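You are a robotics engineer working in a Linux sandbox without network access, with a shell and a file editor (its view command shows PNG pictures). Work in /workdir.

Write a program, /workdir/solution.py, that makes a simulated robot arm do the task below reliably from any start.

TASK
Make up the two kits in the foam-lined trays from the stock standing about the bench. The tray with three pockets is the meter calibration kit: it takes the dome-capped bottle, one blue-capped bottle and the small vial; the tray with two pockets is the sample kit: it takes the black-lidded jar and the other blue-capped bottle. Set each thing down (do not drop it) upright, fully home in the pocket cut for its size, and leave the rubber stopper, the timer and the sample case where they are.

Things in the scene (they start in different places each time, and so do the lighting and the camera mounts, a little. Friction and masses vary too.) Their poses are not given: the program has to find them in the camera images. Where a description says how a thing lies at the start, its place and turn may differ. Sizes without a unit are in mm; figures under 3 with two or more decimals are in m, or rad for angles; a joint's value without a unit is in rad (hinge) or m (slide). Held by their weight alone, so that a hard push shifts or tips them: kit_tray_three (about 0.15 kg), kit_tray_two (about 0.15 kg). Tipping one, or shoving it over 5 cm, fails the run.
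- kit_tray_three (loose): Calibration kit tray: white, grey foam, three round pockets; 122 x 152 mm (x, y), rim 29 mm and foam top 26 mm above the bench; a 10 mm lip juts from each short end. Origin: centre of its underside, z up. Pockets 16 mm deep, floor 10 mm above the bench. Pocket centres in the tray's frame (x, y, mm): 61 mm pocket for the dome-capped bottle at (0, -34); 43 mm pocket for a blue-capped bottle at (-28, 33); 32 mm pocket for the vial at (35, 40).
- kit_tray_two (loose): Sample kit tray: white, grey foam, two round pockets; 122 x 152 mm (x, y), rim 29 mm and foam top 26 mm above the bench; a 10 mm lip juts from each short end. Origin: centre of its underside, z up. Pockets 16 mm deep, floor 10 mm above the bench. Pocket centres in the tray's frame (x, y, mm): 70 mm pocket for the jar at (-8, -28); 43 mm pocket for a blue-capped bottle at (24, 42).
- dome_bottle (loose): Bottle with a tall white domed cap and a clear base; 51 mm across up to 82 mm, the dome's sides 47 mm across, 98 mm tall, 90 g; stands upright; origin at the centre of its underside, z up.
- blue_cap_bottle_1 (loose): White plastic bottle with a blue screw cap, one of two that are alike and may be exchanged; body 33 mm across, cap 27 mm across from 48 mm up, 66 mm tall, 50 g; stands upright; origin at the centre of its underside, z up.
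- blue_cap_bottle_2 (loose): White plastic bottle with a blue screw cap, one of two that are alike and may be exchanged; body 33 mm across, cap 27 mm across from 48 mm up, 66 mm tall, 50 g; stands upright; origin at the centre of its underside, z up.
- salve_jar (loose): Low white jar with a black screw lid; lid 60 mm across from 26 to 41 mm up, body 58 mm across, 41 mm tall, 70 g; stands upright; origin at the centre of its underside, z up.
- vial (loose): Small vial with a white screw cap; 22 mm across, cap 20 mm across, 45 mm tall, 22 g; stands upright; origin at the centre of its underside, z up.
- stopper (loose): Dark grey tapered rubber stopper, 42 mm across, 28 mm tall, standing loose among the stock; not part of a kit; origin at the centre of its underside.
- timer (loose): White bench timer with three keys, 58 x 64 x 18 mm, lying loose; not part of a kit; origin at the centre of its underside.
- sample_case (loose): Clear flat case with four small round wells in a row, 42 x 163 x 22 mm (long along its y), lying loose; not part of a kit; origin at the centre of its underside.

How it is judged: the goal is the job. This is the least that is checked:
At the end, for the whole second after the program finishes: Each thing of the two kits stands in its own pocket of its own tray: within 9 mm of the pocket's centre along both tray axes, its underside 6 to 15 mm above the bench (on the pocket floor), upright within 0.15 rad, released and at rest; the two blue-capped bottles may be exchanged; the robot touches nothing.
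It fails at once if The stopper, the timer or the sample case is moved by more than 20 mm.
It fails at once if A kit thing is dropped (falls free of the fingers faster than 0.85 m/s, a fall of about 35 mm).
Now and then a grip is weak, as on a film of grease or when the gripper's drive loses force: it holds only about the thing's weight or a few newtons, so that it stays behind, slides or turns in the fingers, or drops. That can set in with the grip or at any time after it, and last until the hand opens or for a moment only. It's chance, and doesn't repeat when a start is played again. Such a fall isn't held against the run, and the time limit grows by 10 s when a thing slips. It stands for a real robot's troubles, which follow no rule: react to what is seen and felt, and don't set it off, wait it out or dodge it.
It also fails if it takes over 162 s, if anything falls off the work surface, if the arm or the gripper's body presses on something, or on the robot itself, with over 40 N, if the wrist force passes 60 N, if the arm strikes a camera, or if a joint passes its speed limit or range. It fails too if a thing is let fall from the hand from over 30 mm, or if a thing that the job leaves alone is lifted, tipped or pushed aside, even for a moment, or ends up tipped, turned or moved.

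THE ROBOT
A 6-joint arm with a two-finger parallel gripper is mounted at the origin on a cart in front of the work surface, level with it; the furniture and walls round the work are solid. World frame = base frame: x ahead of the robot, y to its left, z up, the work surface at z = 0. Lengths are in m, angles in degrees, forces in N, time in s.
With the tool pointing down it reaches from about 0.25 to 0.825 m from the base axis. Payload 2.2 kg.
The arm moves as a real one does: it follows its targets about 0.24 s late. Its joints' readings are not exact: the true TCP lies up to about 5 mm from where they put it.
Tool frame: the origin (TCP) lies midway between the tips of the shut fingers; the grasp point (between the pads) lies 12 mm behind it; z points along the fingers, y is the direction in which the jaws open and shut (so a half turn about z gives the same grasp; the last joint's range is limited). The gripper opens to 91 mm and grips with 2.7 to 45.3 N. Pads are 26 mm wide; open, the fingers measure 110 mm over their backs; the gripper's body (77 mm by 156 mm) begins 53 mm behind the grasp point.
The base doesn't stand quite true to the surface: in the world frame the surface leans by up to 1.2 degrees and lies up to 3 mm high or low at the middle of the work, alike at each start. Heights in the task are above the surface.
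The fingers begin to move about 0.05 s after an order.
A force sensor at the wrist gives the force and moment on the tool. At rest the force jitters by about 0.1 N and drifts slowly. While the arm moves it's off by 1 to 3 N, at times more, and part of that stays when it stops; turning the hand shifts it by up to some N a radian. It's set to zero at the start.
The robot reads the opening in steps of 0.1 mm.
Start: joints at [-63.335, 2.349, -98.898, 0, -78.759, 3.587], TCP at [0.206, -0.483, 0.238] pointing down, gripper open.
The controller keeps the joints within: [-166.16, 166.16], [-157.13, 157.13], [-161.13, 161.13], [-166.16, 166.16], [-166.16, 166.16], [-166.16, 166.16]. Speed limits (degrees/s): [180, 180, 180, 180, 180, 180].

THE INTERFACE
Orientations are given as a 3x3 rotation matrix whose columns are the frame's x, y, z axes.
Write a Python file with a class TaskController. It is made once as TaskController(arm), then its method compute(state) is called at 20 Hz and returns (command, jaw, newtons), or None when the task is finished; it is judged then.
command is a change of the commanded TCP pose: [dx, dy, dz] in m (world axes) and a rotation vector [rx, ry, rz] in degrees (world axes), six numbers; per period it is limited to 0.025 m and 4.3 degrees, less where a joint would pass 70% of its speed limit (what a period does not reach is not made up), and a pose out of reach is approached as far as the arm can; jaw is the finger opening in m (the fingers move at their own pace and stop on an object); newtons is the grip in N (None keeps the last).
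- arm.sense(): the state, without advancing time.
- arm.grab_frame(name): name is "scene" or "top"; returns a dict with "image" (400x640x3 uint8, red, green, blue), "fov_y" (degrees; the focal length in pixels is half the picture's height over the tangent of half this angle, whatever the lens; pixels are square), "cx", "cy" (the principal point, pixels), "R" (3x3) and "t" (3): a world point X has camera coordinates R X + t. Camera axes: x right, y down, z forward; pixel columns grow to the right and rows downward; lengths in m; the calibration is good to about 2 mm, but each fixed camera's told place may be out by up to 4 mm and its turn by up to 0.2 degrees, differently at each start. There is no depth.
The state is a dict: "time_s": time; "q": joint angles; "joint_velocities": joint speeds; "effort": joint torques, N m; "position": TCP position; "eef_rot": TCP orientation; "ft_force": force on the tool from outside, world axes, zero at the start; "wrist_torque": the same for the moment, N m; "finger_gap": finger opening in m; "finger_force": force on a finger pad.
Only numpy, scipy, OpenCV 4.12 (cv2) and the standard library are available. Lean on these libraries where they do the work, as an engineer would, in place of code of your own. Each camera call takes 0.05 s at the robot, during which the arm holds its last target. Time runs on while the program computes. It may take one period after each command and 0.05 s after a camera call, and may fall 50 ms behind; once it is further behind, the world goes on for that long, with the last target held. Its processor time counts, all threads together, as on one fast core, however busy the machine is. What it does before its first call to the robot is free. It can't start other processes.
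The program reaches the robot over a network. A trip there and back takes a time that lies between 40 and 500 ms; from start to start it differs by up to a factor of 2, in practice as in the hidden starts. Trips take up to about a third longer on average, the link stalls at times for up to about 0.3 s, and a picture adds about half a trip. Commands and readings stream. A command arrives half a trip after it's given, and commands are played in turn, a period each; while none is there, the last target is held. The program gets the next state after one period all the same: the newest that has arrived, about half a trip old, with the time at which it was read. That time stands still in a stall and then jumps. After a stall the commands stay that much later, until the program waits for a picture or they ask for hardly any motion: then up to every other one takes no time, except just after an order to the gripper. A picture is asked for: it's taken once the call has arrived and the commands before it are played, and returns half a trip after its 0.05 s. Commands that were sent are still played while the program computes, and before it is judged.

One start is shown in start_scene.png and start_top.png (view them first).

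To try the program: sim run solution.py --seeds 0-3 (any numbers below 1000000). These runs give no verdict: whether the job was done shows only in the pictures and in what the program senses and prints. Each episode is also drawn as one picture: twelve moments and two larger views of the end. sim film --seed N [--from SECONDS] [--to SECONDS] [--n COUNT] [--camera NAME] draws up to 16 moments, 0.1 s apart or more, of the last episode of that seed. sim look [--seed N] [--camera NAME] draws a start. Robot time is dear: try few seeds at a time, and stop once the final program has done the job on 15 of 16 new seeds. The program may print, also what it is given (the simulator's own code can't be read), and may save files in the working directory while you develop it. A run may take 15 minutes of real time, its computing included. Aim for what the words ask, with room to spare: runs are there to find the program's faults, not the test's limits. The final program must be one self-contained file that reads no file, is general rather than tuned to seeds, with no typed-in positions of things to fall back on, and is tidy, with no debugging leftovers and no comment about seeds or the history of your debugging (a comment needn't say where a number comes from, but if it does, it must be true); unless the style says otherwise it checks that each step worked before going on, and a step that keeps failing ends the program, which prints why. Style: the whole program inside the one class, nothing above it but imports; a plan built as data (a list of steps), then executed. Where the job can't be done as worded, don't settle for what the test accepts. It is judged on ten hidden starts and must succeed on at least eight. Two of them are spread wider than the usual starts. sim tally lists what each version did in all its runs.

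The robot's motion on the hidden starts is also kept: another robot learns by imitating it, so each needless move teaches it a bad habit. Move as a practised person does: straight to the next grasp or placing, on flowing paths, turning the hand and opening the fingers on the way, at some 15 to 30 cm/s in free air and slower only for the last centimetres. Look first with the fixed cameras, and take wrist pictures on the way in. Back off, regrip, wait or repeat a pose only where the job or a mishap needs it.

View /workdir/start_scene.png

View /workdir/start_top.png

```bash
cd /workdir; ls -la; sim --help; sim run --help; sim look --help; sim film --help; nproc; python3 -c "import cv2,scipy,numpy;print(cv2.__version__,scipy.__version__,numpy.__version__)"
```

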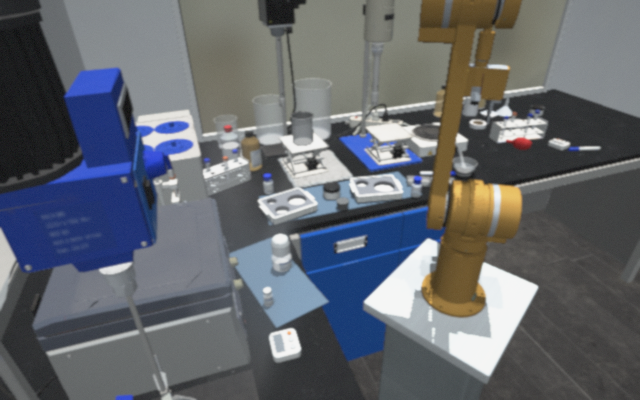

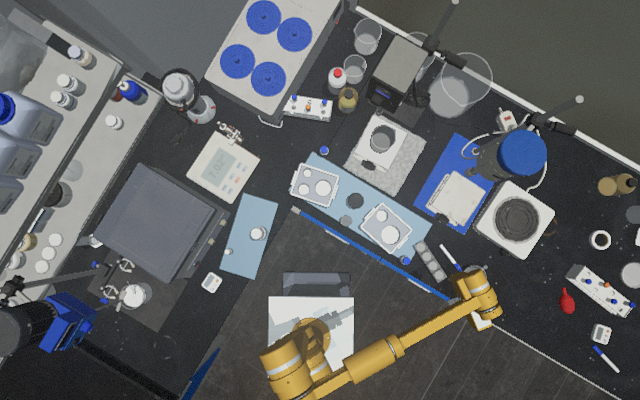

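```text
total 836
drwxr-xr-x  3 agent agent   4096 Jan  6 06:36 .
drwxr-xr-x 23 root  root    4096 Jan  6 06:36 ..
drwxr-xr-x  2 agent agent   4096 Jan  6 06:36 pics
-rw-r--r--  1 agent agent 367739 Jan  1  1970 start_scene.png
-rw-r--r--  1 agent agent 472225 Jan  1  1970 start_top.png
usage: sim [-h] {run,look,film,tally} ...

positional arguments:
  {run,look,film,tally}

options:
  -h, --help            show this help message and exit
usage: sim run [-h] [--seeds SEEDS] [--film] program

positional arguments:
  program

options:
  -h, --help     show this help message and exit
  --seeds SEEDS
  --film
usage: sim look [-h] [--seed SEED] [--camera CAMERA]

options:
  -h, --help       show this help message and exit
  --seed SEED
  --camera CAMERA
usage: sim film [-h] [--seed SEED] [--from START] [--to STOP] [--n N]
                [--camera CAMERA]

options:
  -h, --help       show this help message and exit
  --seed SEED
  --from START
  --to STOP
  --n N
  --camera CAMERA
4
4.12.0 1.16.1 2.3.5
```

```bash
cd /workdir; sim look --seed 1 --camera top; sim look --seed 2; ls -la pics; sim tally
mkdir -p data
cat > grab.py <<'E'
import numpy as np, pickle, time, os
class TaskController:
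    def __init__(s, arm):
        s.arm=arm
    def compute(s, st):
        out={'st':st}
        for n in ('top','scene'):
            out[n]=[]
            for i in range(3):
                out[n].append(s.arm.grab_frame(n)); print(n, s.arm.sense()['time_s'])
        k=len(os.listdir('/workdir/data'))
        pickle.dump(out,open('/workdir/data/g%03d.pkl'%k,'wb'))
        print(k, st)
        for n in ('top','scene'): print({a:b for a,b in out[n][0].items() if a!='image'})
        return None
E
sim run grab.py --seeds 0-1; ls data pics
```

```text
picture: /workdir/pics/look_1.png
picture: /workdir/pics/look_2.png
total 840
drwxr-xr-x 2 agent agent   4096 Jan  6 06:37 .
drwxr-xr-x 3 agent agent   4096 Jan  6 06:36 ..
-rw-r--r-- 1 agent agent 479090 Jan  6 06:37 look_1.png
-rw-r--r-- 1 agent agent 372568 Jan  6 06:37 look_2.png
no runs yet
seed 0: ran (3.63 s)
  peaks (forces smoothed over 0.04 s; joint_speed as a share of its limit): {'wrist_N': 0.02, 'joint_speed': 0.0}
  printed:
    top 0.2667
    top 0.6583
    top 1.025
    scene 1.4333
    scene 1.825
    scene 2.2167
    1 {'time_s': 0.0, 'q': array([-6.33344220e+01,  2.38412250e+00, -9.89534145e+01,  7.53821413e-03,
           -7.87591982e+01,  3.58652292e+00]), 'joint_velocities': array([ 0.06457856, -0.02219863, -0.10438053, -0.01790933, -0.1085348 ,
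           -0.00241418]), 'effort': array([-7.98959570e-02, -1.92473811e+01,  1.28562835e+01, -4.59119519e-01,
            1.97470898e-02,  2.88438111e-03]), 'position': array([ 0.20564881, -0.48258922,  0.2376466 ]), 'eef_rot': array([[ 3.91976605e-01, -9.19974961e-01, -6.42381918e-04],
           [-9.19973627e-01, -3.91977131e-01,  1.56668799e-03],
           [-1.69311275e-03, -2.31306170e-05, -9.99998566e-01]]), 'ft_force': array([0., 0., 0.]), 'wrist_torque': array([-3.74850963e-05, -5.27427280e-04,  3.19046247e-04]), 'finger_force': 0.0, 'finger_gap': 0.091379}
    {'fov_y': 47.22175391053638, 'cx': 321.2597225280779, 'cy': 201.1863128427567, 'R': array([[ 0.00408268, -0.99987606, -0.01520517],
           [-0.99870093, -0.00330463, -0.05084805],
           [ 0.0507915 ,  0.01539302, -0.99859065]]), 't': array([-0.04025325,  0.5171936 ,  1.69470816])}
    {'fov_y': 53.64551661498973, 'cx': 316.09771289842007, 'cy': 193.50695298890253, 'R': array([[-0.75887667, -0.6505318 , -0.03024184],
           [-0.33909926,  0.43436823, -0.83446746],
           [ 0.55598371, -0.6230029 , -0.55022677]]), 't': array([0.32329371, 0.22313426, 0.97253906])}
seed 1: ran (3.58 s)
  peaks (forces smoothed over 0.04 s; joint_speed as a share of its limit): {'wrist_N': 0.02, 'joint_speed': 0.0}
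  printed:
    top 0.2667
    top 0.65
    top 1.0167
    scene 1.425
    scene 1.8167
    scene 2.175
    0 {'time_s': 0.0, 'q': array([-6.33343334e+01,  2.38420367e+00, -9.89535380e+01,  7.45005993e-03,
           -7.87591732e+01,  3.58675718e+00]), 'joint_velocities': array([-0.00623788,  0.02772202, -0.08927661,  0.02044924,  0.08852525,
            0.08693991]), 'effort': array([-7.83502782e-02, -1.92567278e+01,  1.28598113e+01, -4.58060994e-01,
            2.76235251e-02,  6.67087153e-03]), 'position': array([ 0.20564882, -0.48258845,  0.23764483]), 'eef_rot': array([[ 3.91974539e-01, -9.19975839e-01, -6.45140109e-04],
           [-9.19974502e-01, -3.91975069e-01,  1.56881183e-03],
           [-1.69614782e-03, -2.14218448e-05, -9.99998561e-01]]), 'ft_force': array([0., 0., 0.]), 'wrist_torque': array([0.00611318, 0.00407522, 0.00230351]), 'finger_force': 0.0, 'finger_gap': 0.091379}
    {'fov_y': 47.22175391053638, 'cx': 321.2597225280779, 'cy': 201.1863128427567, 'R': array([[-0.01939918, -0.99974601, -0.01147093],
           [-0.99932107,  0.01974781, -0.03110329],
           [ 0.03132192,  0.01085976, -0.99945035]]), 't': array([-0.04793413,  0.48739348,  1.70123782])}
    {'fov_y': 53.64551661498973, 'cx': 316.09771289842007, 'cy': 193.50695298890253, 'R': array([[-0.73303635, -0.68007784, -0.01232197],
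           [-0.3675776 ,  0.41131378, -0.83409093],
           [ 0.57231496, -0.60688969, -0.55148933]]), 't': array([0.36046854, 0.23554357, 0.97010021])}
2 run
data:
g000.pkl
g001.pkl

pics:
look_1.png
look_2.png
```

```bash
cd /workdir; mv data/g000.pkl data/s1.pkl; mv data/g001.pkl data/s0.pkl
cat > view.py <<'E'
import pickle,cv2,numpy as np,sys
d=pickle.load(open('data/s0.pkl','rb'))
t=np.mean([f['image'] for f in d['top']],0).astype('uint8')[...,::-1]
cv2.imwrite('pics/a.png',cv2.resize(t[130:320,180:480],None,fx=5,fy=5,interpolation=cv2.INTER_CUBIC))
t=np.mean([f['image'] for f in d['scene']],0).astype('uint8')[...,::-1]
cv2.imwrite('pics/b.png',cv2.resize(t[140:380,200:480],None,fx=5,fy=5,interpolation=cv2.INTER_CUBIC))
for n in ('top','scene'):
    print(np.std(d[n][0]['image'].astype(float)-d[n][1]['image'])/1.414, -d[n][0]['R'].T@d[n][0]['t'])
E
python3 view.py
```

View /workdir/pics/a.png

View /workdir/pics/b.png

View /workdir/pics/look_1.png

```text
2.5108160452120662 [ 0.43060931 -0.0646258   1.71800594]
1.3777470699061873 [-0.21971116  0.71928506  0.7310923 ]
```

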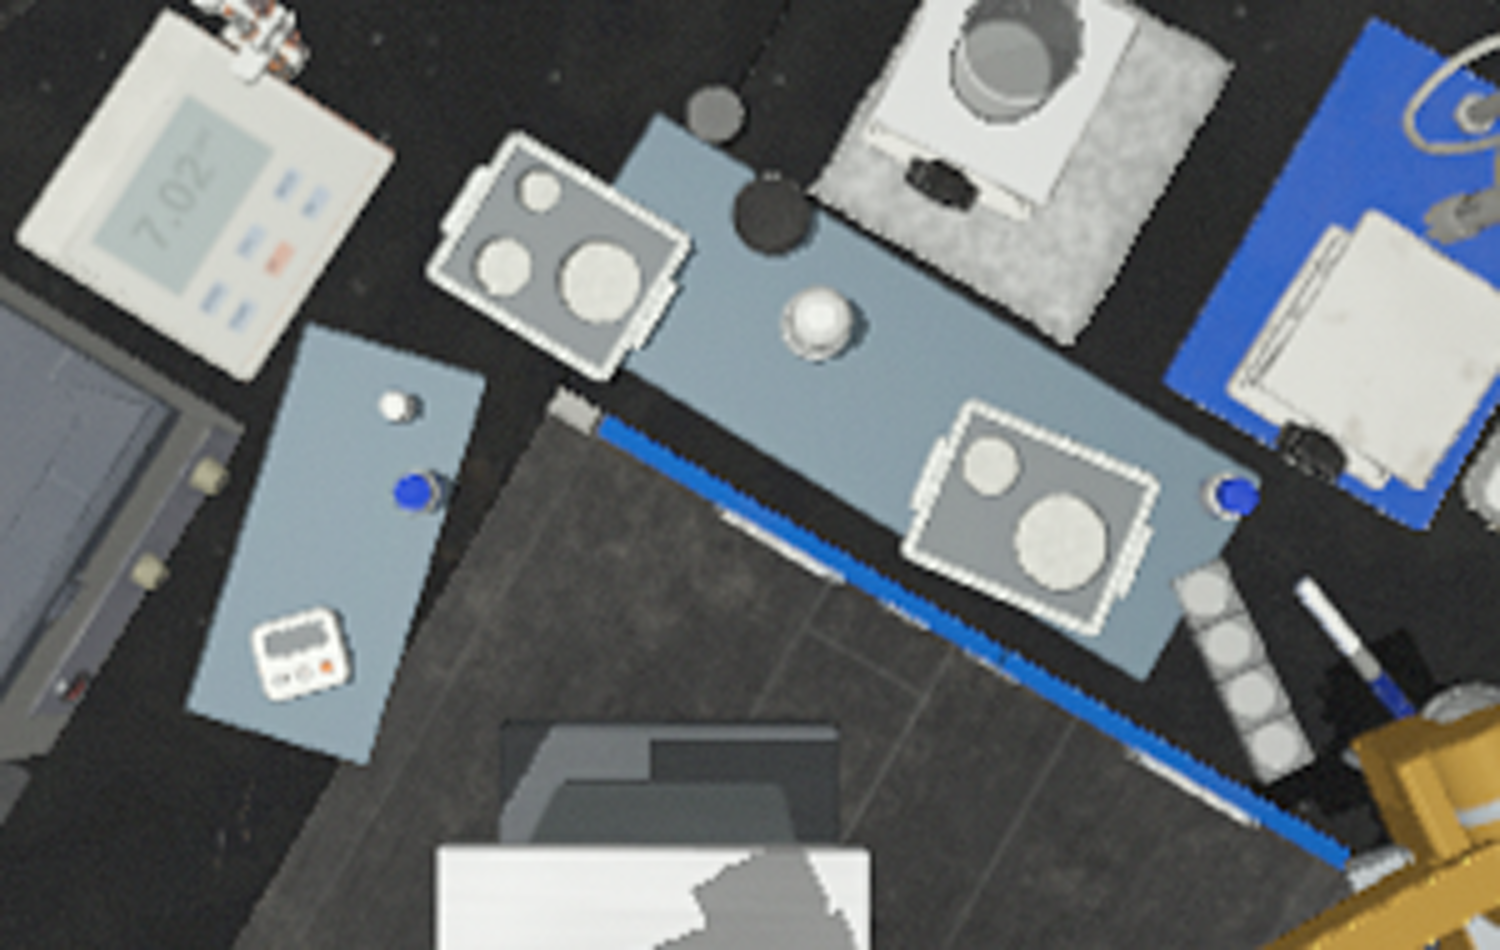

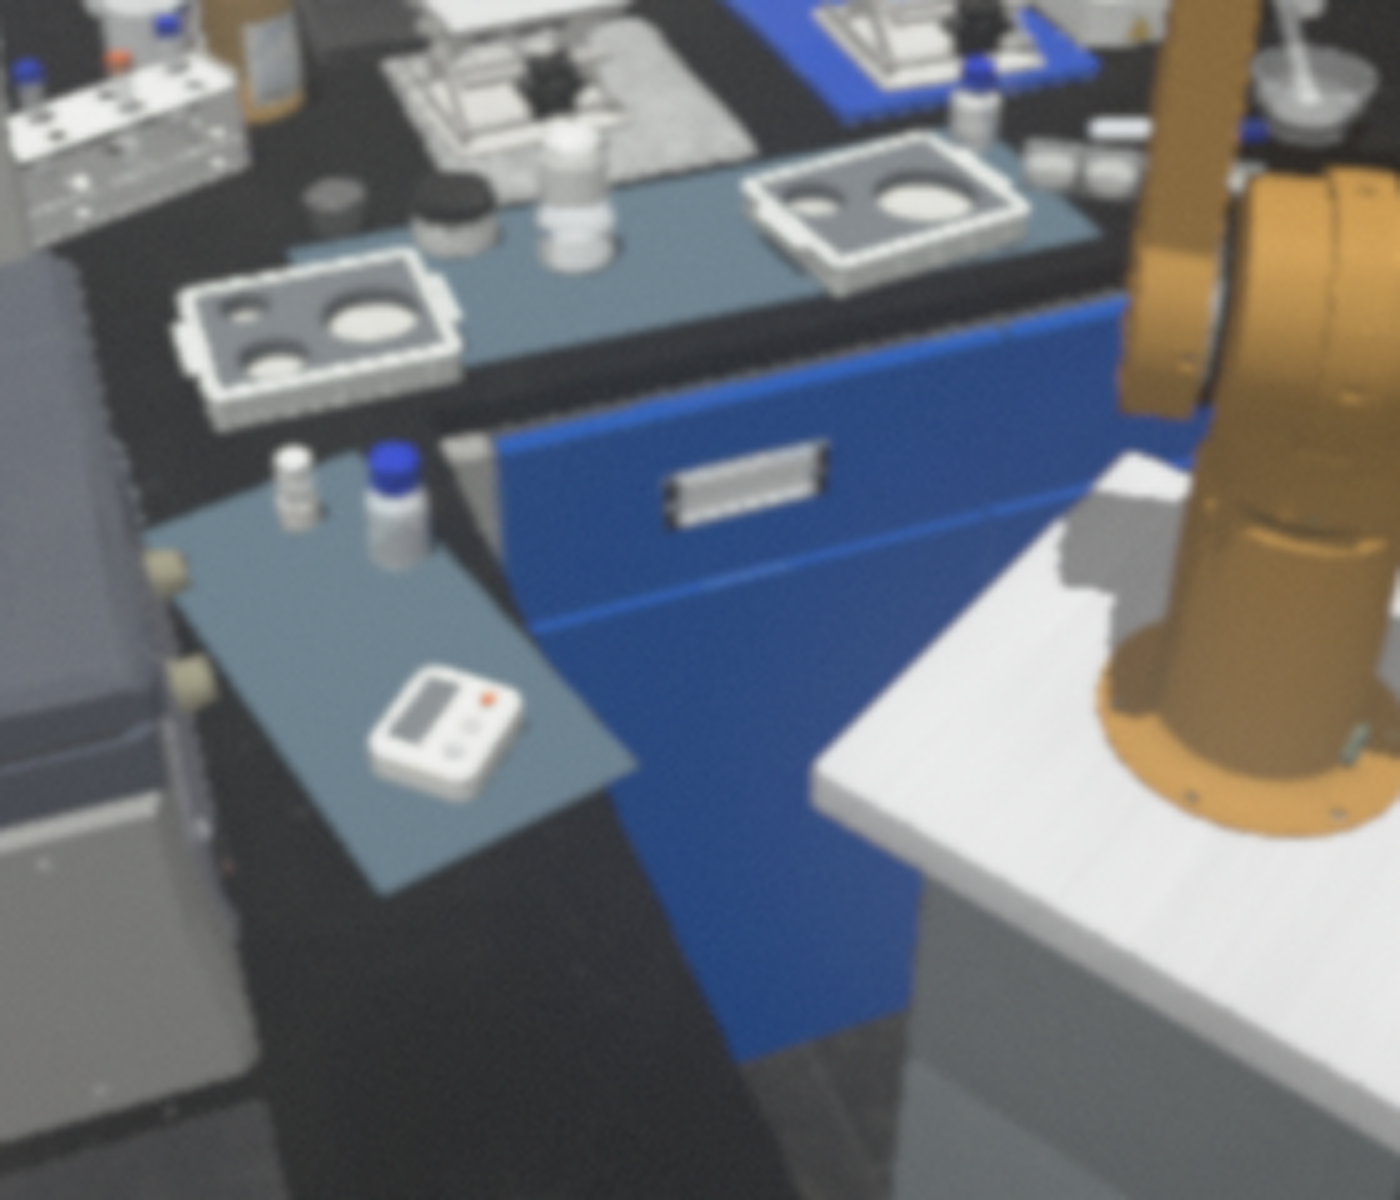

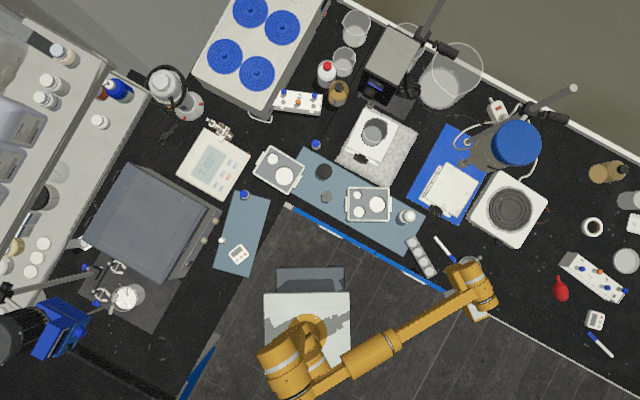

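```bash
cd /workdir; cat > grab.py <<'E'
import numpy as np, pickle, time, os
class TaskController:
    def __init__(s, arm):
        s.arm=arm
    def compute(s, st):
        out={'st':st}
        for n,k in (('top',2),('scene',1)):
            out[n]=[s.arm.grab_frame(n) for i in range(k)]
        tag='%08d'%(abs(out['top'][0]['t'][0])*1e9)
        pickle.dump(out,open('/workdir/data/t%s.pkl'%tag,'wb'))
        print('TAG',tag,s.arm.sense()['time_s'])
        return None
E
cat > ren.py <<'E'
import sys,re,os
seed=None
for l in sys.stdin:
    m=re.match(r'seed (\d+)',l)
    if m: seed=m.group(1)
    m=re.search(r'TAG (\d+)',l)
    if m:
        os.rename('data/t%s.pkl'%m.group(1),'data/s%s.pkl'%seed); print(seed,l.strip())
E
time sim run grab.py --seeds 2-23 | python3 ren.py
cat > ortho.py <<'E'
import pickle,cv2,numpy as np,sys
def ortho(f,img,z=0,res=0.002,x0=0.75,x1=0.0,y0=0.6,y1=-0.55):
    xs=np.arange(x0,x1,-res); ys=np.arange(y0,y1,-res)
    X,Y=np.meshgrid(xs,ys,indexing='ij'); P=np.stack([X,Y,X*0+z],-1)
    c=P@f['R'].T+f['t']; F=200/np.tan(np.radians(f['fov_y'])/2)
    return cv2.remap(img,(F*c[...,0]/c[...,2]+f['cx']).astype('f4'),(F*c[...,1]/c[...,2]+f['cy']).astype('f4'),cv2.INTER_CUBIC)
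if __name__=='__main__':
    ims=[]
    for s in range(24):
        d=pickle.load(open('data/s%d.pkl'%s,'rb'))
        o=ortho(d['top'][0],d['top'][0]['image'])[...,::-1].copy(); cv2.putText(o,str(s),(5,20),0,.7,(0,255,0),2); ims.append(o)
    for k in range(2):
        cv2.imwrite('pics/m%d.png'%k,np.vstack([np.hstack(ims[k*12+r*3:k*12+r*3+3]) for r in range(4)]))
    m=np.median(ims,0).astype('uint8'); m=cv2.resize(m,None,fx=3,fy=3,interpolation=cv2.INTER_CUBIC)
    for x in np.arange(0,.75,.1): v=int((.75-x)/.002*3); cv2.line(m,(0,v),(2000,v),(0,255,0),1); cv2.putText(m,'%.1f'%x,(0,v-3),0,.6,(0,0,255),2)
    for y in np.arange(-.5,.6,.1): v=int((.6-y)/.002*3); cv2.line(m,(v,0),(v,2000),(0,255,0),1); cv2.putText(m,'%.1f'%y,(v,20),0,.6,(0,0,255),2)
    cv2.imwrite('pics/med.png',m)
E
python3 ortho.py
```

View /workdir/pics/m0.png

View /workdir/pics/m1.png

View /workdir/pics/med.png

```text
2 TAG 35774151 0.7167
3 TAG 44585229 0.9083
4 TAG 44366895 0.825
5 TAG 44370800 0.9333
6 TAG 72296247 0.725
7 TAG 65538906 0.6417
8 TAG 45740367 0.8333
9 TAG 41305890 0.8667
10 TAG 56347247 0.6583
11 TAG 53995110 0.6667
12 TAG 70264890 0.8
13 TAG 35700324 1.025
14 TAG 35807472 0.925
15 TAG 40538187 0.8083
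16 TAG 48657077 0.8167
17 TAG 38181903 0.8083
18 TAG 33324197 0.6833
19 TAG 42739538 0.725
20 TAG 62143626 0.7833
21 TAG 72387389 0.6083
22 TAG 55400330 0.6417
23 TAG 84814683 0.6333

real	1m37.012s
user	0m0.096s
sys	0m0.039s
```

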